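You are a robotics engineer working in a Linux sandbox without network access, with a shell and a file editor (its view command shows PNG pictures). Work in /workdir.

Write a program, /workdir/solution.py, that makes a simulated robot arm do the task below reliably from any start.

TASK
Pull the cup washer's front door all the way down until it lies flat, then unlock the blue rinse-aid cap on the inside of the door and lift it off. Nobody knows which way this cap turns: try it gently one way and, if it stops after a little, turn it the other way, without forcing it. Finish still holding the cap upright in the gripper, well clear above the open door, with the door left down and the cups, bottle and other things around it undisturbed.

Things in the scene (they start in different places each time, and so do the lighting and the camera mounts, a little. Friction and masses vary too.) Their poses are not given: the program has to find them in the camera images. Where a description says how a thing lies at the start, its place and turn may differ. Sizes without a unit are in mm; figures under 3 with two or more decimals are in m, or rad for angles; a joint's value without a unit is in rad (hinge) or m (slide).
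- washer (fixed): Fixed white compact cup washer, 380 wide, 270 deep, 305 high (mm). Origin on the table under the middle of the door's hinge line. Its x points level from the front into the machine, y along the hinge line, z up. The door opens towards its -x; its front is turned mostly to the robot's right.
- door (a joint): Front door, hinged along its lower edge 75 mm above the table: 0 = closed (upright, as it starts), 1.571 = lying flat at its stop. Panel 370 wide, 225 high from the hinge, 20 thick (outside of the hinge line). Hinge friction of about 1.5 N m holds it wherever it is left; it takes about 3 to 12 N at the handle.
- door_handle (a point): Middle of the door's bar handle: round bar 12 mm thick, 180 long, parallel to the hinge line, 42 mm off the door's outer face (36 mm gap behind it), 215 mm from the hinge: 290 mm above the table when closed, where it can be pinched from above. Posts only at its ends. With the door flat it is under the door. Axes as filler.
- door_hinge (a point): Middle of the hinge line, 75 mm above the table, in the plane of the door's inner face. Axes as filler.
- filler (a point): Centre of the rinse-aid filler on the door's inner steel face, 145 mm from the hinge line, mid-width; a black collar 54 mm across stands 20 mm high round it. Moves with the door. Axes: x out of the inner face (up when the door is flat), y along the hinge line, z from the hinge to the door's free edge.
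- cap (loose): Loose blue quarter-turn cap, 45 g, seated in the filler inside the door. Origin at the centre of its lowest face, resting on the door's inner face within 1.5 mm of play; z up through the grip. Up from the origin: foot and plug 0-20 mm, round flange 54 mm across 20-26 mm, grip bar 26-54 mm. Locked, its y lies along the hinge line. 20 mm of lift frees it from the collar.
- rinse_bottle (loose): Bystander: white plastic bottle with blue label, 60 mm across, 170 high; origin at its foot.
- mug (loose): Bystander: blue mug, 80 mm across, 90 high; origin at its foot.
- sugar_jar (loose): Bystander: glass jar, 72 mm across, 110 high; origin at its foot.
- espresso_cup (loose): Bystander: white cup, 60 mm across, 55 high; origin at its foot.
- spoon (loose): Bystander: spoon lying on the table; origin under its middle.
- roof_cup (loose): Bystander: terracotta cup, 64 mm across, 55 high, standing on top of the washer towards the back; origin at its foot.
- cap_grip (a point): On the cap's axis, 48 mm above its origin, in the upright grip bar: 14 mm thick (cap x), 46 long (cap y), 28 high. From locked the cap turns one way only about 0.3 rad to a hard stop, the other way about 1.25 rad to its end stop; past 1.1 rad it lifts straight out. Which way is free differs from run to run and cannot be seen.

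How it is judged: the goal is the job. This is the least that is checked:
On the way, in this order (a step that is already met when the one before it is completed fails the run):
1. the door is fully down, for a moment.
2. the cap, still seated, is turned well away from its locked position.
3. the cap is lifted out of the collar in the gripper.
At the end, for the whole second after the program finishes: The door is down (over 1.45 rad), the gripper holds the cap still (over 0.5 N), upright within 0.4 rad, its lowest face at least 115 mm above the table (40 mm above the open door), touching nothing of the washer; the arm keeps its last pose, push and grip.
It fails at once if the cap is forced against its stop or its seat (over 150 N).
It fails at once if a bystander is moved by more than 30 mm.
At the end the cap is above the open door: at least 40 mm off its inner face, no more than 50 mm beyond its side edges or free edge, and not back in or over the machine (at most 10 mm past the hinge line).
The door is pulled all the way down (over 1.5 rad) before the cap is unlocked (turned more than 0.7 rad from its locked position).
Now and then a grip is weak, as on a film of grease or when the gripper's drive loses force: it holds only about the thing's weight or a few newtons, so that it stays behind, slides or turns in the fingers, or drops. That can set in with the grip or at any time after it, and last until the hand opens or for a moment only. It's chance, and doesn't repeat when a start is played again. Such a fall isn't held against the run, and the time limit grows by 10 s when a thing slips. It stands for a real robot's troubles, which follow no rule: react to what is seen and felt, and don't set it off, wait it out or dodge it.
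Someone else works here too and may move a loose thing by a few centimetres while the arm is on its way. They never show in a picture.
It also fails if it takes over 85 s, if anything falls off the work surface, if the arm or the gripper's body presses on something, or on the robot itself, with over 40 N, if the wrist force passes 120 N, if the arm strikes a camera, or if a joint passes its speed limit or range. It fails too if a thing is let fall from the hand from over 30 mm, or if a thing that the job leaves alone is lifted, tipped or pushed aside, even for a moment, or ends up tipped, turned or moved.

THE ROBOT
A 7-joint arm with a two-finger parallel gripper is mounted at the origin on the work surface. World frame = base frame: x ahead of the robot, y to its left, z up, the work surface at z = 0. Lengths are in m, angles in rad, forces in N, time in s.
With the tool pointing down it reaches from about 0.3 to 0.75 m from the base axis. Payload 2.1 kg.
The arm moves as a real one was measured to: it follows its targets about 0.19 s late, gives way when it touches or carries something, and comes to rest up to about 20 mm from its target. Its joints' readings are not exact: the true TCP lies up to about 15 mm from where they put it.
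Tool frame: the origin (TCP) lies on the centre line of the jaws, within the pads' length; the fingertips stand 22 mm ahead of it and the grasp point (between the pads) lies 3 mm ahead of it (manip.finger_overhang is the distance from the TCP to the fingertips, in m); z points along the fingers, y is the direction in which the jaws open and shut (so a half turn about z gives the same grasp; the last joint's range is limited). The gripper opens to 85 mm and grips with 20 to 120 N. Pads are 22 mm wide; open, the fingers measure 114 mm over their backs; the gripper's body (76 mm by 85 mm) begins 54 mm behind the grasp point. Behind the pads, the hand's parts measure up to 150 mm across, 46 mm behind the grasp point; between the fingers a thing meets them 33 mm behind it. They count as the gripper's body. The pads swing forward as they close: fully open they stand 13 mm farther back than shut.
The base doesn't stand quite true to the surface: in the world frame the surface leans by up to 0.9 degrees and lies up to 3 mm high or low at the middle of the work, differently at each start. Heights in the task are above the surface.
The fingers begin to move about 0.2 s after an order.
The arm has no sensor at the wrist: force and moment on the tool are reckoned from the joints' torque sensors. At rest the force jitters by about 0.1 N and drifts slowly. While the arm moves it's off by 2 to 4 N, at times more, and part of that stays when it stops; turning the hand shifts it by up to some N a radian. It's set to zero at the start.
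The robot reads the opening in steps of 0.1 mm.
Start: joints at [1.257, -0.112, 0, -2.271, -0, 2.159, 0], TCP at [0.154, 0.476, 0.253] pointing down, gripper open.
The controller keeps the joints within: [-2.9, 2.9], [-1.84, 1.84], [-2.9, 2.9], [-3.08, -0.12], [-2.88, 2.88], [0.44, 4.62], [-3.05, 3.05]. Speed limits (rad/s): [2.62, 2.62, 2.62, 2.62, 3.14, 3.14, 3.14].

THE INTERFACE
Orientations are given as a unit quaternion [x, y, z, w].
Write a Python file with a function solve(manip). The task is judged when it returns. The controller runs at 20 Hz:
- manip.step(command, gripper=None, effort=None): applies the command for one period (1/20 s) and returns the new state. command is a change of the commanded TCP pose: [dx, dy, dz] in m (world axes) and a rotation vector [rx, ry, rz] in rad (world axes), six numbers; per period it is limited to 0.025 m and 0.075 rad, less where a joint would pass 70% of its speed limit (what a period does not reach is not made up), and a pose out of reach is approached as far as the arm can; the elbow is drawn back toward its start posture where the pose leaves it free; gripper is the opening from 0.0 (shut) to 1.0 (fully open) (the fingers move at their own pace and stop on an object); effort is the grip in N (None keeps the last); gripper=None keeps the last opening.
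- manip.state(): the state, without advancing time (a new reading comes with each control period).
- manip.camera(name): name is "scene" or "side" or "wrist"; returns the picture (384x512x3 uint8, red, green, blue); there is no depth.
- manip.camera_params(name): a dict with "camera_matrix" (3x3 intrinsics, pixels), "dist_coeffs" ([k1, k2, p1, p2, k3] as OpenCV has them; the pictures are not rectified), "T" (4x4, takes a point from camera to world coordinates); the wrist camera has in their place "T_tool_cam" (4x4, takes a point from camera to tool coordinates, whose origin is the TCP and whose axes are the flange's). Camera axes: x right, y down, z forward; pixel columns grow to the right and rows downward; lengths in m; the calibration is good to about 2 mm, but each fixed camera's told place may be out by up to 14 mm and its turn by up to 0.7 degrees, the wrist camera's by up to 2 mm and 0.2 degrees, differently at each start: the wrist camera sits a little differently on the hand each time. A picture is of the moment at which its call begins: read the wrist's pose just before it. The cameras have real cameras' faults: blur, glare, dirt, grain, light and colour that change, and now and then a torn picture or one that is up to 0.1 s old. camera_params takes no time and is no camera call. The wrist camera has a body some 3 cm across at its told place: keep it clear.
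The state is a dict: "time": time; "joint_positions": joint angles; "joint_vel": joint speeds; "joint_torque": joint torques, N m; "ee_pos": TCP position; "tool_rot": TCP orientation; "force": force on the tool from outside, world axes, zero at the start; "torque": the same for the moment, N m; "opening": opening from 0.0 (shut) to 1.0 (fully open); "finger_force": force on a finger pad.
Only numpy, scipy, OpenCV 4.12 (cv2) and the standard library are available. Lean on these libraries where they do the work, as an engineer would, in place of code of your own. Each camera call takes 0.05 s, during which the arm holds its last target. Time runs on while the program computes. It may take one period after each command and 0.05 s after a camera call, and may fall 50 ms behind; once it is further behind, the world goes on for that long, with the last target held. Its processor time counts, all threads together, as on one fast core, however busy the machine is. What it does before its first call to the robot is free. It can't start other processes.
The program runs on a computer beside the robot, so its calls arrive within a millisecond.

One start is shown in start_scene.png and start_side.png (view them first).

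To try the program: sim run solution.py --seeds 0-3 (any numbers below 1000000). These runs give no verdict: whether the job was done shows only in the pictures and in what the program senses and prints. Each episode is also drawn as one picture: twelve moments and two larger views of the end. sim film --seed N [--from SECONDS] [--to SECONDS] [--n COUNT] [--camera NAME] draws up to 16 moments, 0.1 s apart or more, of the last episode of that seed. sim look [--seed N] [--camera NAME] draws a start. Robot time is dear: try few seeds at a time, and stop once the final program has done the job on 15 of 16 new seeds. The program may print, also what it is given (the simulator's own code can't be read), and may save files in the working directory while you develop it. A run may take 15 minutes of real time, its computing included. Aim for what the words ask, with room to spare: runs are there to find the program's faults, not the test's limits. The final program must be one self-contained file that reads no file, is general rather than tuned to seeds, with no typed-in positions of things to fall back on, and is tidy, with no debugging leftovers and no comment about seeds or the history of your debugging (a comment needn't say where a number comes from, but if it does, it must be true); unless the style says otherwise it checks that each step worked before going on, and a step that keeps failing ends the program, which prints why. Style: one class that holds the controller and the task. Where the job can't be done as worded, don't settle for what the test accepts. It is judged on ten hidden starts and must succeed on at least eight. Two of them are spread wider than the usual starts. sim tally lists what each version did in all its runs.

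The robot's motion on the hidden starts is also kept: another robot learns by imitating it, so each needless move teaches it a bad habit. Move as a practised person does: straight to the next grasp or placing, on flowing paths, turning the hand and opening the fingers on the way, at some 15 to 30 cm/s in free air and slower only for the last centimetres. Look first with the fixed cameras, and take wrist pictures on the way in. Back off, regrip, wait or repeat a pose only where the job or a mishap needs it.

View /workdir/start_scene.png

View /workdir/start_side.png

```bash
cd /workdir; ls -la; sim --help; sim run --help; sim look --help; sim film --help; nproc; python3 -c "import cv2,scipy,numpy;print(cv2.__version__,scipy.__version__,numpy.__version__)"
```

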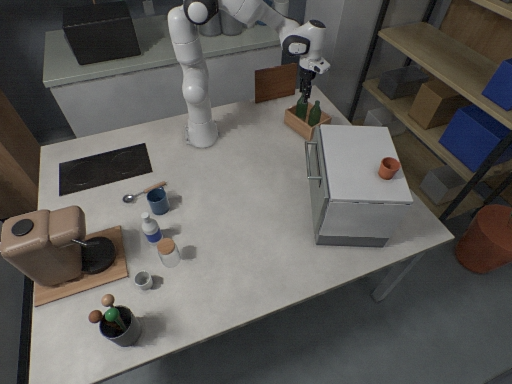

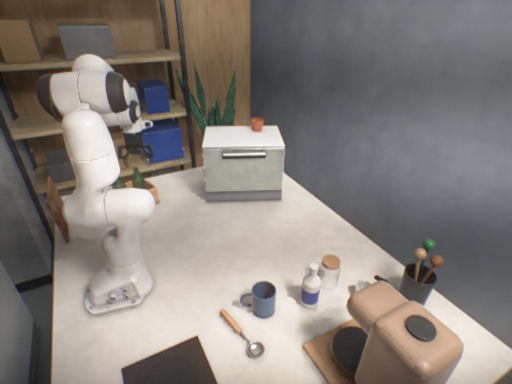

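```text
total 516
drwxr-xr-x  3 agent agent   4096 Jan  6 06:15 .
drwxr-xr-x 23 root  root    4096 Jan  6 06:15 ..
drwxr-xr-x  2 agent agent   4096 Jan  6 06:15 pics
-rw-r--r--  1 agent agent 282994 Jan  1  1970 start_scene.png
-rw-r--r--  1 agent agent 225688 Jan  1  1970 start_side.png
usage: sim [-h] {run,look,film,tally} ...

positional arguments:
  {run,look,film,tally}

options:
  -h, --help            show this help message and exit
usage: sim run [-h] [--seeds SEEDS] [--film] program

positional arguments:
  program

options:
  -h, --help     show this help message and exit
  --seeds SEEDS
  --film
usage: sim look [-h] [--seed SEED] [--camera CAMERA]

options:
  -h, --help       show this help message and exit
  --seed SEED
  --camera CAMERA
usage: sim film [-h] [--seed SEED] [--from START] [--to STOP] [--n N]
                [--camera CAMERA]

options:
  -h, --help       show this help message and exit
  --seed SEED
  --from START
  --to STOP
  --n N
  --camera CAMERA
4
4.12.0 1.16.1 2.3.5
```

```bash
cd /workdir; for s in 0 1 2; do sim look --seed $s; done; sim look --seed 0 --camera wrist; ls -la pics; sim tally
```

```text
picture: /workdir/pics/look_1.png
picture: /workdir/pics/look_2.png
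picture: /workdir/pics/look_3.png
picture: /workdir/pics/look_4.png
total 980
drwxr-xr-x 2 agent agent   4096 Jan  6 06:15 .
drwxr-xr-x 3 agent agent   4096 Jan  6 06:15 ..
-rw-r--r-- 1 agent agent 357618 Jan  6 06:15 look_1.png
-rw-r--r-- 1 agent agent 247836 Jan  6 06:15 look_2.png
-rw-r--r-- 1 agent agent 249557 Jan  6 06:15 look_3.png
-rw-r--r-- 1 agent agent 131360 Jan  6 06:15 look_4.png
no runs yet
```

View /workdir/pics/look_1.png

View /workdir/pics/look_2.png

View /workdir/pics/look_4.png

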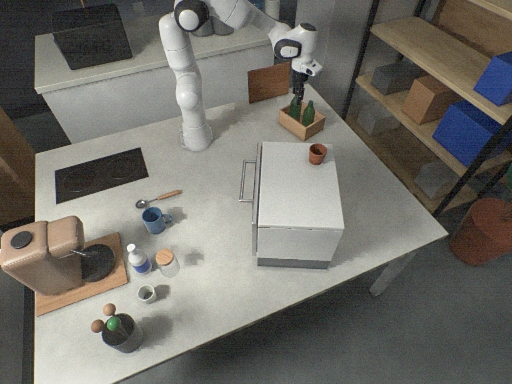

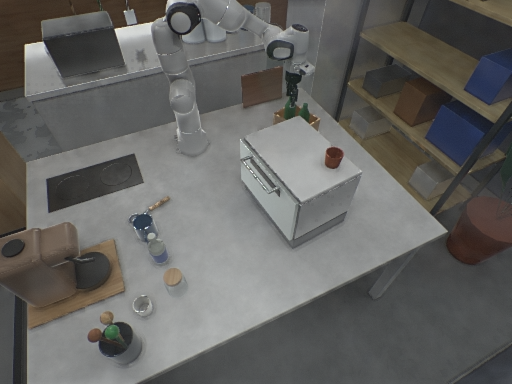

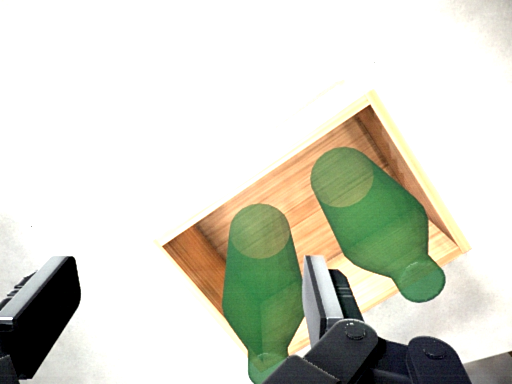

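```bash
cd /workdir; mkdir -p data dev; cat > dev/probe.py <<'E'
import numpy as np, pickle, time
def solve(manip):
    d={'state':manip.state()}
    for n in ('scene','side','wrist'):
        d[n+'_p']=manip.camera_params(n)
        d[n]=[manip.camera(n) for _ in range(2 if n!='wrist' else 1)]
    name='/workdir/data/p_%d.pkl'%int(time.time()*1000)
    pickle.dump(d,open(name,'wb'))
    print(name, manip.finger_overhang, [a for a in dir(manip) if a[0]!='_'])
    np.set_printoptions(precision=4,suppress=True)
    print(d['state'])
    for n in ('scene','side','wrist'): print(d[n+'_p'])
E
sim run dev/probe.py --seeds 0-1; ls data
```

```text
seed 0: ran (1.55 s)
  peaks (forces smoothed over 0.04 s; joint_speed as a share of its limit): {'wrist_N': 0.05, 'joint_speed': 0.0}
  printed:
    /workdir/data/p_1799216170470.pkl 0.022 ['IKError', 'camera', 'camera_params', 'finger_overhang', 'state', 'step']
    {'time': 0.0, 'joint_positions': array([ 1.257 , -0.1066,  0.    , -2.2746, -0.    ,  2.1587,  0.    ]), 'joint_vel': array([-0.0034, -0.0011, -0.0027, -0.    ,  0.0015,  0.0053,  0.0007]), 'joint_torque': array([ -0.1035, -28.185 ,  -0.1761,  23.6971,   0.6517,   2.6612,
             0.0709]), 'ee_pos': array([0.1537, 0.4736, 0.249 ]), 'tool_rot': array([ 0.8089,  0.5879, -0.0038,  0.0027]), 'force': array([0., 0., 0.]), 'torque': array([-0.0024, -0.0015, -0.0036]), 'finger_force': 0.0, 'opening': 0.9998360655737705}
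    {'camera_matrix': array([[314.888,   0.   , 253.708],
           [  0.   , 314.472, 192.716],
           [  0.   ,   0.   ,   1.   ]]), 'dist_coeffs': array([-0.0497,  0.0598, -0.0006,  0.0012, -0.021 ]), 'T': array([[ 0.3999,  0.7176, -0.5702,  1.2412],
           [ 0.9164, -0.3034,  0.261 , -0.237 ],
           [ 0.0143, -0.6269, -0.779 ,  1.1406],
           [ 0.    ,  0.    ,  0.    ,  1.    ]])}
    {'camera_matrix': array([[313.576,   0.   , 259.348],
           [  0.   , 313.208, 194.332],
           [  0.   ,   0.   ,   1.   ]]), 'dist_coeffs': array([-0.0529,  0.0582,  0.0001,  0.0002, -0.0191]), 'T': array([[ 0.8746, -0.2434,  0.4194,  0.0328],
           [-0.4849, -0.4335,  0.7596, -0.8977],
           [-0.0031, -0.8677, -0.4971,  0.8143],
           [ 0.    ,  0.    ,  0.    ,  1.    ]])}
    {'camera_matrix': array([[392.4  ,   0.   , 253.036],
           [  0.   , 392.4  , 173.66 ],
           [  0.   ,   0.   ,   1.   ]]), 'dist_coeffs': array([-0.,  0.,  0.,  0.,  0.]), 'T_tool_cam': array([[ 0.0006,  0.945 ,  0.327 , -0.0855],
           [-1.    ,  0.0005,  0.0005, -0.024 ],
           [ 0.0003, -0.327 ,  0.945 , -0.1187],
           [ 0.    ,  0.    ,  0.    ,  1.    ]])}
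seed 1: ran (1.55 s)
  peaks (forces smoothed over 0.04 s; joint_speed as a share of its limit): {'wrist_N': 0.04, 'joint_speed': 0.0}
  printed:
    /workdir/data/p_1799216170267.pkl 0.022 ['IKError', 'camera', 'camera_params', 'finger_overhang', 'state', 'step']
    {'time': 0.0, 'joint_positions': array([ 1.257 , -0.1065,  0.    , -2.2746,  0.    ,  2.1588, -0.    ]), 'joint_vel': array([-0.0027, -0.0003,  0.0035,  0.0022,  0.0018,  0.0023,  0.0021]), 'joint_torque': array([ -0.3439, -27.8433,  -0.4313,  23.843 ,   0.6782,   2.6982,
             0.07  ]), 'ee_pos': array([0.1537, 0.4736, 0.249 ]), 'tool_rot': array([ 0.8089,  0.5879, -0.0038,  0.0027]), 'force': array([0., 0., 0.]), 'torque': array([ 0.0035, -0.0081,  0.0024]), 'finger_force': 0.0, 'opening': 0.9998360655737705}
    {'camera_matrix': array([[314.888,   0.   , 253.708],
           [  0.   , 314.472, 192.716],
           [  0.   ,   0.   ,   1.   ]]), 'dist_coeffs': array([-0.0497,  0.0598, -0.0006,  0.0012, -0.021 ]), 'T': array([[ 0.425 ,  0.6904, -0.5854,  1.2607],
           [ 0.9052, -0.321 ,  0.2787, -0.2456],
           [ 0.0045, -0.6483, -0.7613,  1.0862],
           [ 0.    ,  0.    ,  0.    ,  1.    ]])}
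    {'camera_matrix': array([[313.576,   0.   , 259.348],
           [  0.   , 313.208, 194.332],
           [  0.   ,   0.   ,   1.   ]]), 'dist_coeffs': array([-0.0529,  0.0582,  0.0001,  0.0002, -0.0191]), 'T': array([[ 0.8634, -0.2893,  0.4134,  0.0428],
           [-0.5033, -0.4356,  0.7463, -0.8767],
           [-0.0358, -0.8524, -0.5217,  0.842 ],
           [ 0.    ,  0.    ,  0.    ,  1.    ]])}
    {'camera_matrix': array([[392.4  ,   0.   , 253.036],
           [  0.   , 392.4  , 173.66 ],
           [  0.   ,   0.   ,   1.   ]]), 'dist_coeffs': array([-0.,  0.,  0.,  0.,  0.]), 'T_tool_cam': array([[ 0.0006,  0.945 ,  0.327 , -0.0855],
           [-1.    ,  0.0005,  0.0005, -0.024 ],
           [ 0.0003, -0.327 ,  0.945 , -0.1187],
           [ 0.    ,  0.    ,  0.    ,  1.    ]])}
2 run
p_1799216170267.pkl
p_1799216170470.pkl
```

```bash
cd /workdir; rm data/*; cat > dev/probe.py <<'E'
import numpy as np, pickle, time
def solve(manip):
    d={'state':manip.state()}
    for n in ('scene','side','wrist'):
        d[n+'_p']=manip.camera_params(n)
        d[n]=[manip.camera(n) for _ in range(2 if n!='wrist' else 1)]
    name='/workdir/data/p_%d.pkl'%int(abs(d['scene_p']['T'][:3].sum())*1e8)
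    pickle.dump(d,open(name,'wb'))
    print(name)
E
sim run dev/probe.py --seeds 0-19 > dev/probe.log; python3 - <<'E'
import re,os,pickle,cv2,numpy as np
t=open('/workdir/dev/probe.log').read()
for s,f in re.findall(r'seed (\d+):.*?(/workdir/data/p_\d+.pkl)',t,re.S):
    os.rename(f,'/workdir/data/s%s.pkl'%s)
for n in ('scene','side'):
    ims=[pickle.load(open('/workdir/data/s%d.pkl'%s,'rb'))[n][0][...,::-1] for s in range(20)]
    cv2.imwrite('/workdir/dev/%s.png'%n,np.vstack([np.hstack(ims[i*4:i*4+4]) for i in range(5)]))
E
```

View /workdir/dev/scene.png

View /workdir/dev/side.png

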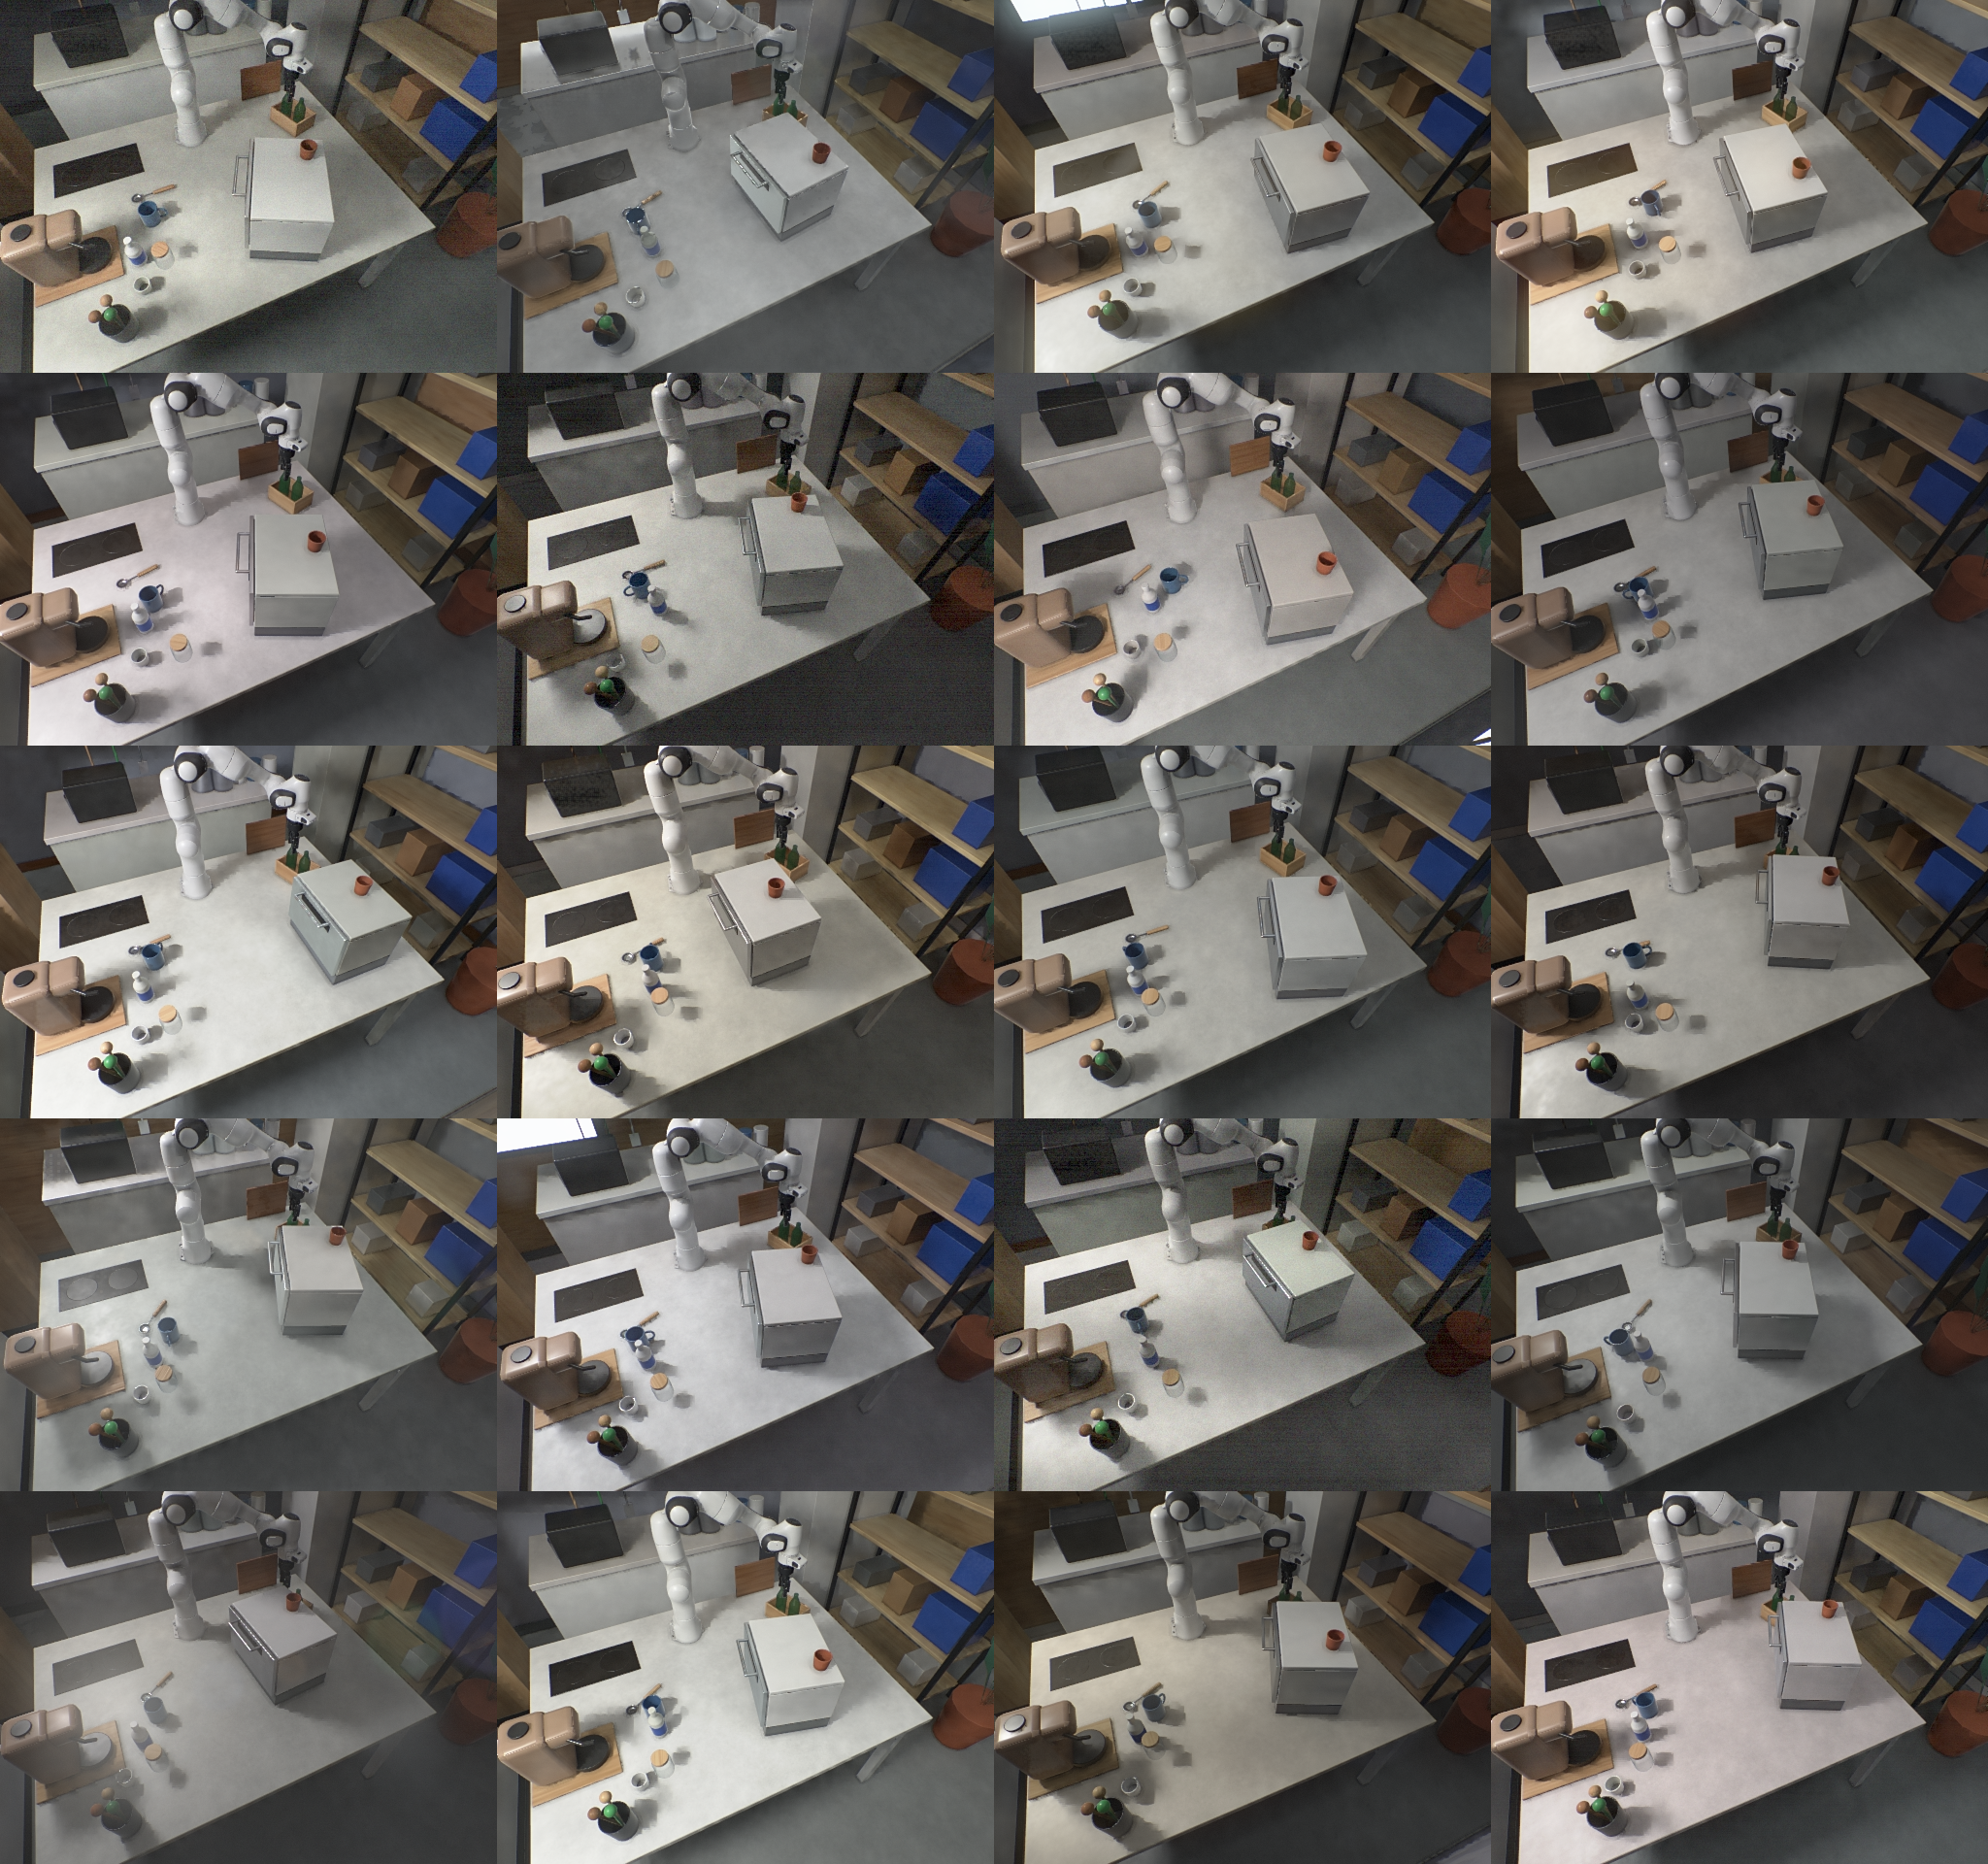

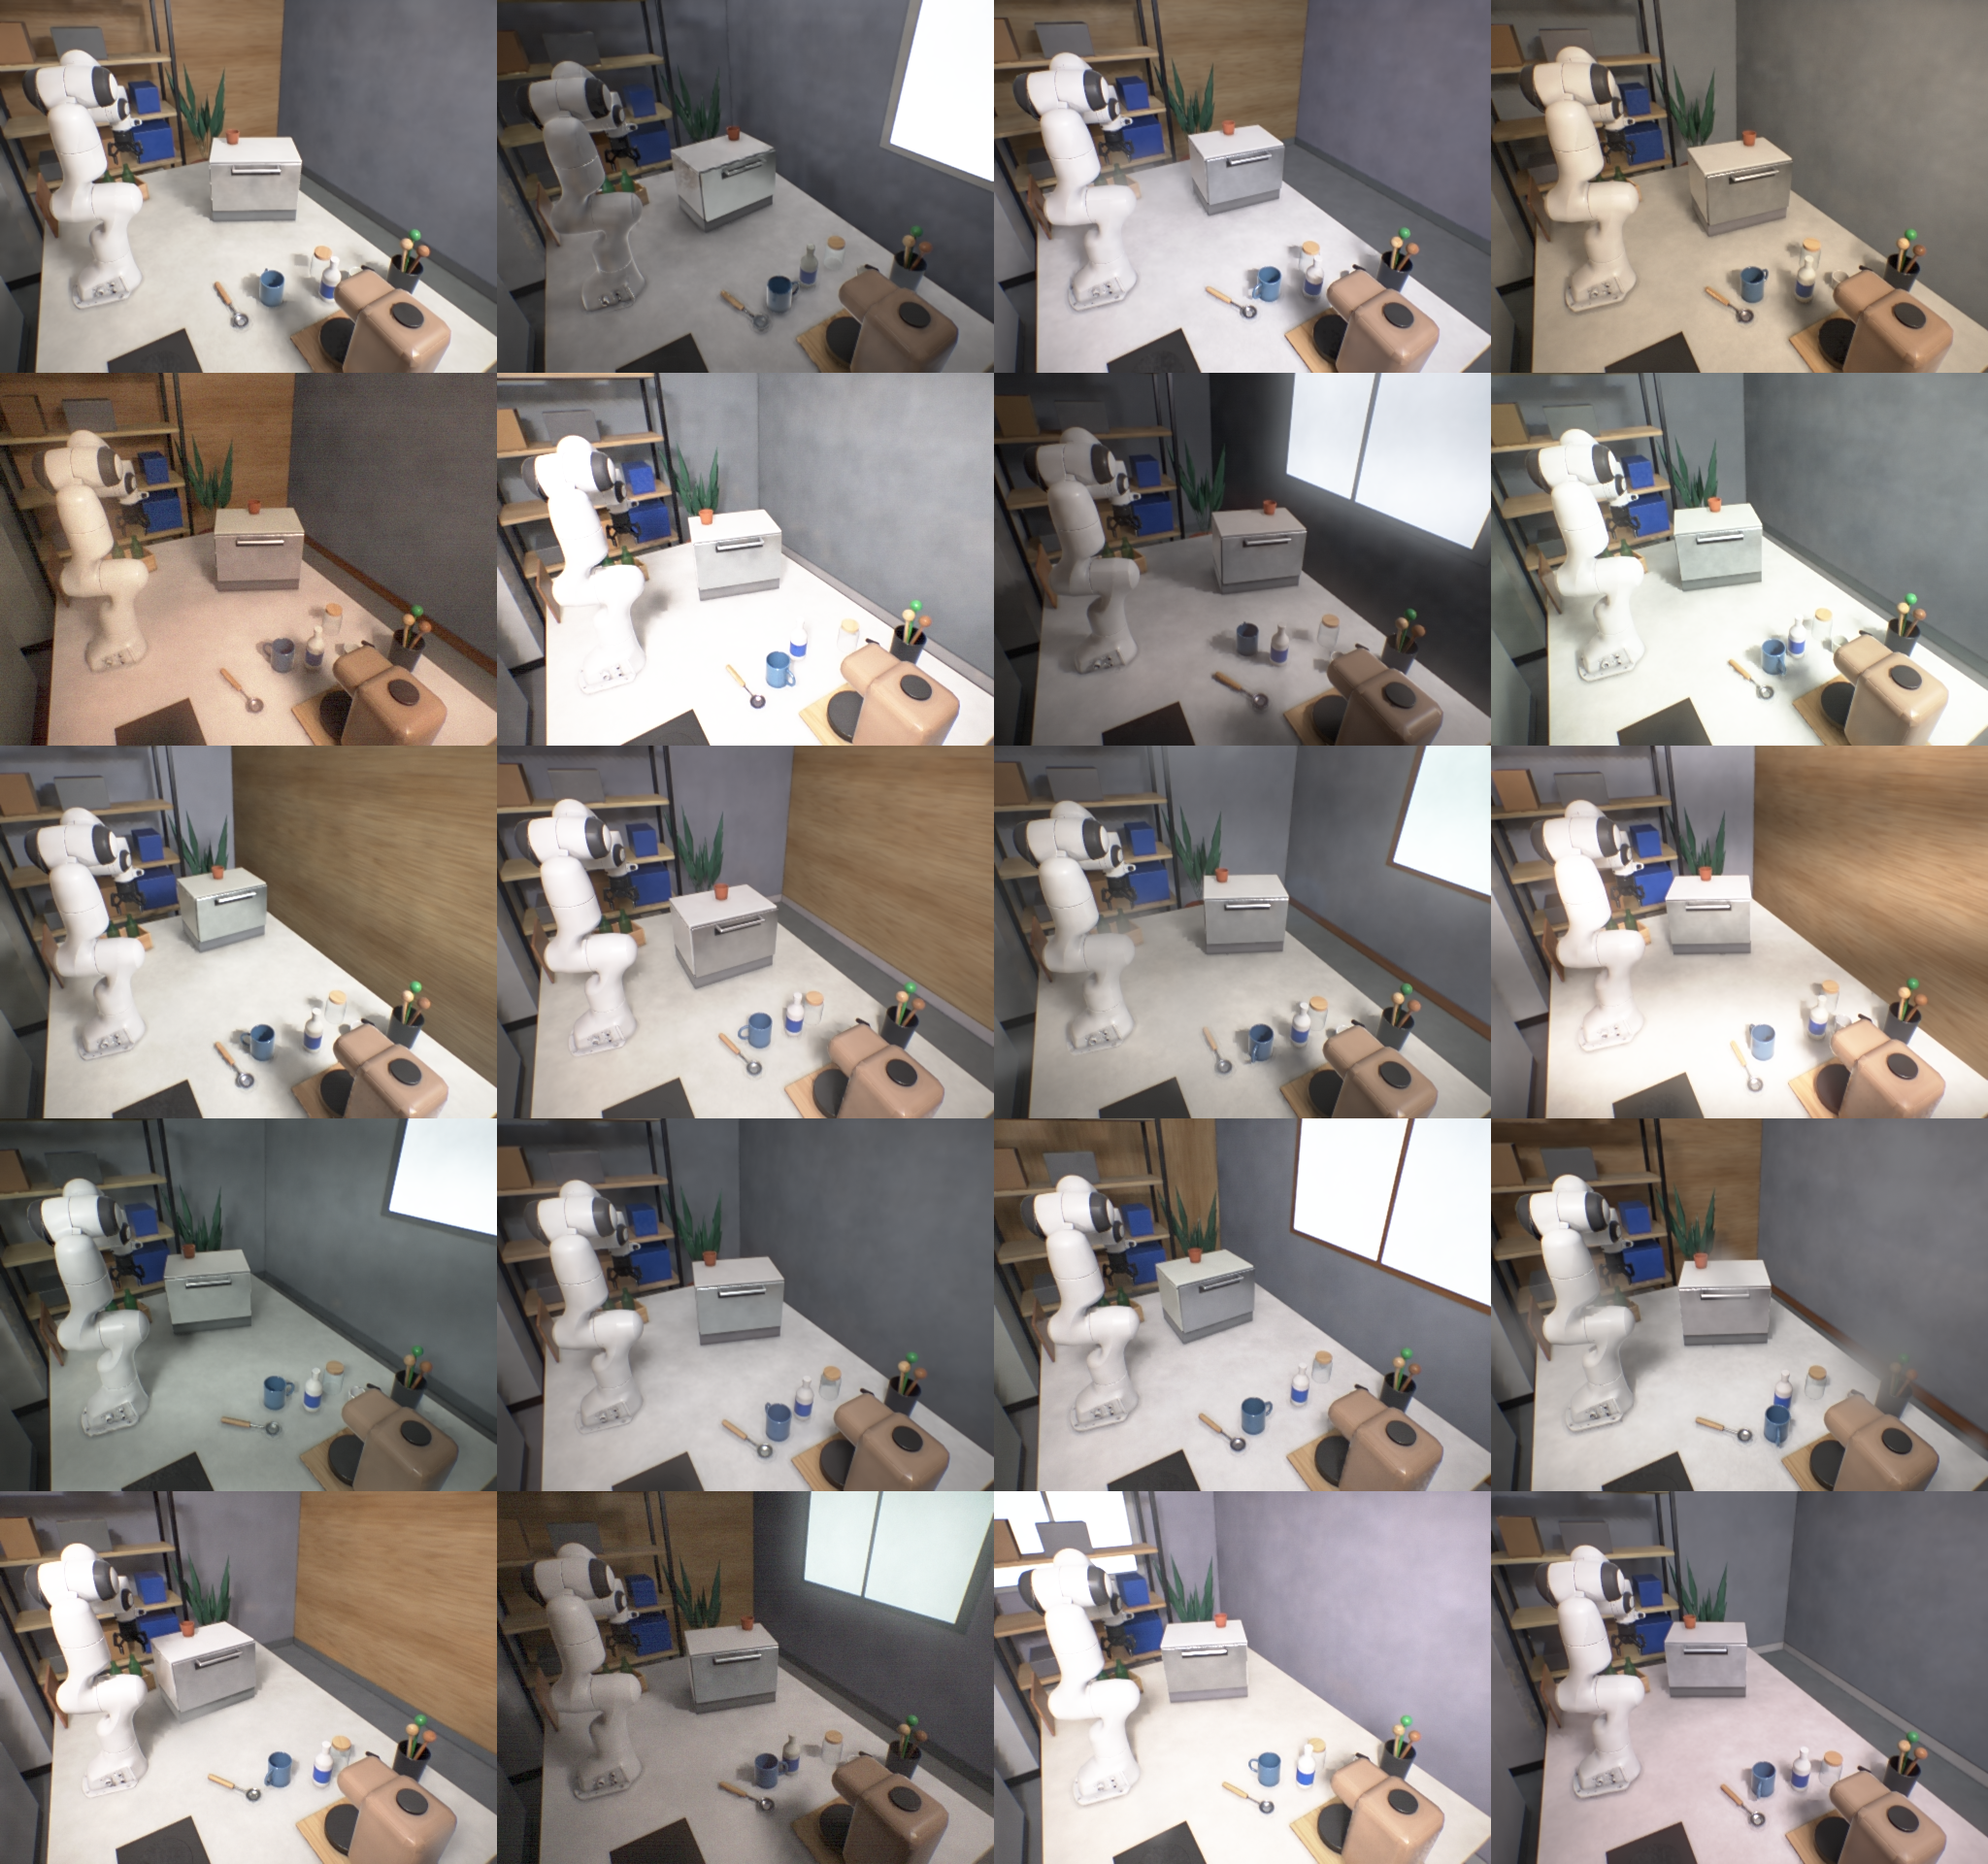

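```bash
cd /workdir; python3 - <<'E'
import pickle,cv2,numpy as np
rows=[]
for s in (3,10,9):
    d=pickle.load(open('data/s%d.pkl'%s,'rb'))
    a=d['scene'][0][100:280,200:380,::-1]; b=d['side'][0][110:260,170:320,::-1]
    rows.append(np.vstack([cv2.resize(a,(660,660),interpolation=cv2.INTER_CUBIC),cv2.resize(b,(660,660),interpolation=cv2.INTER_CUBIC)]))
cv2.imwrite('dev/z.png',np.hstack(rows))
E
```

View /workdir/dev/z.png

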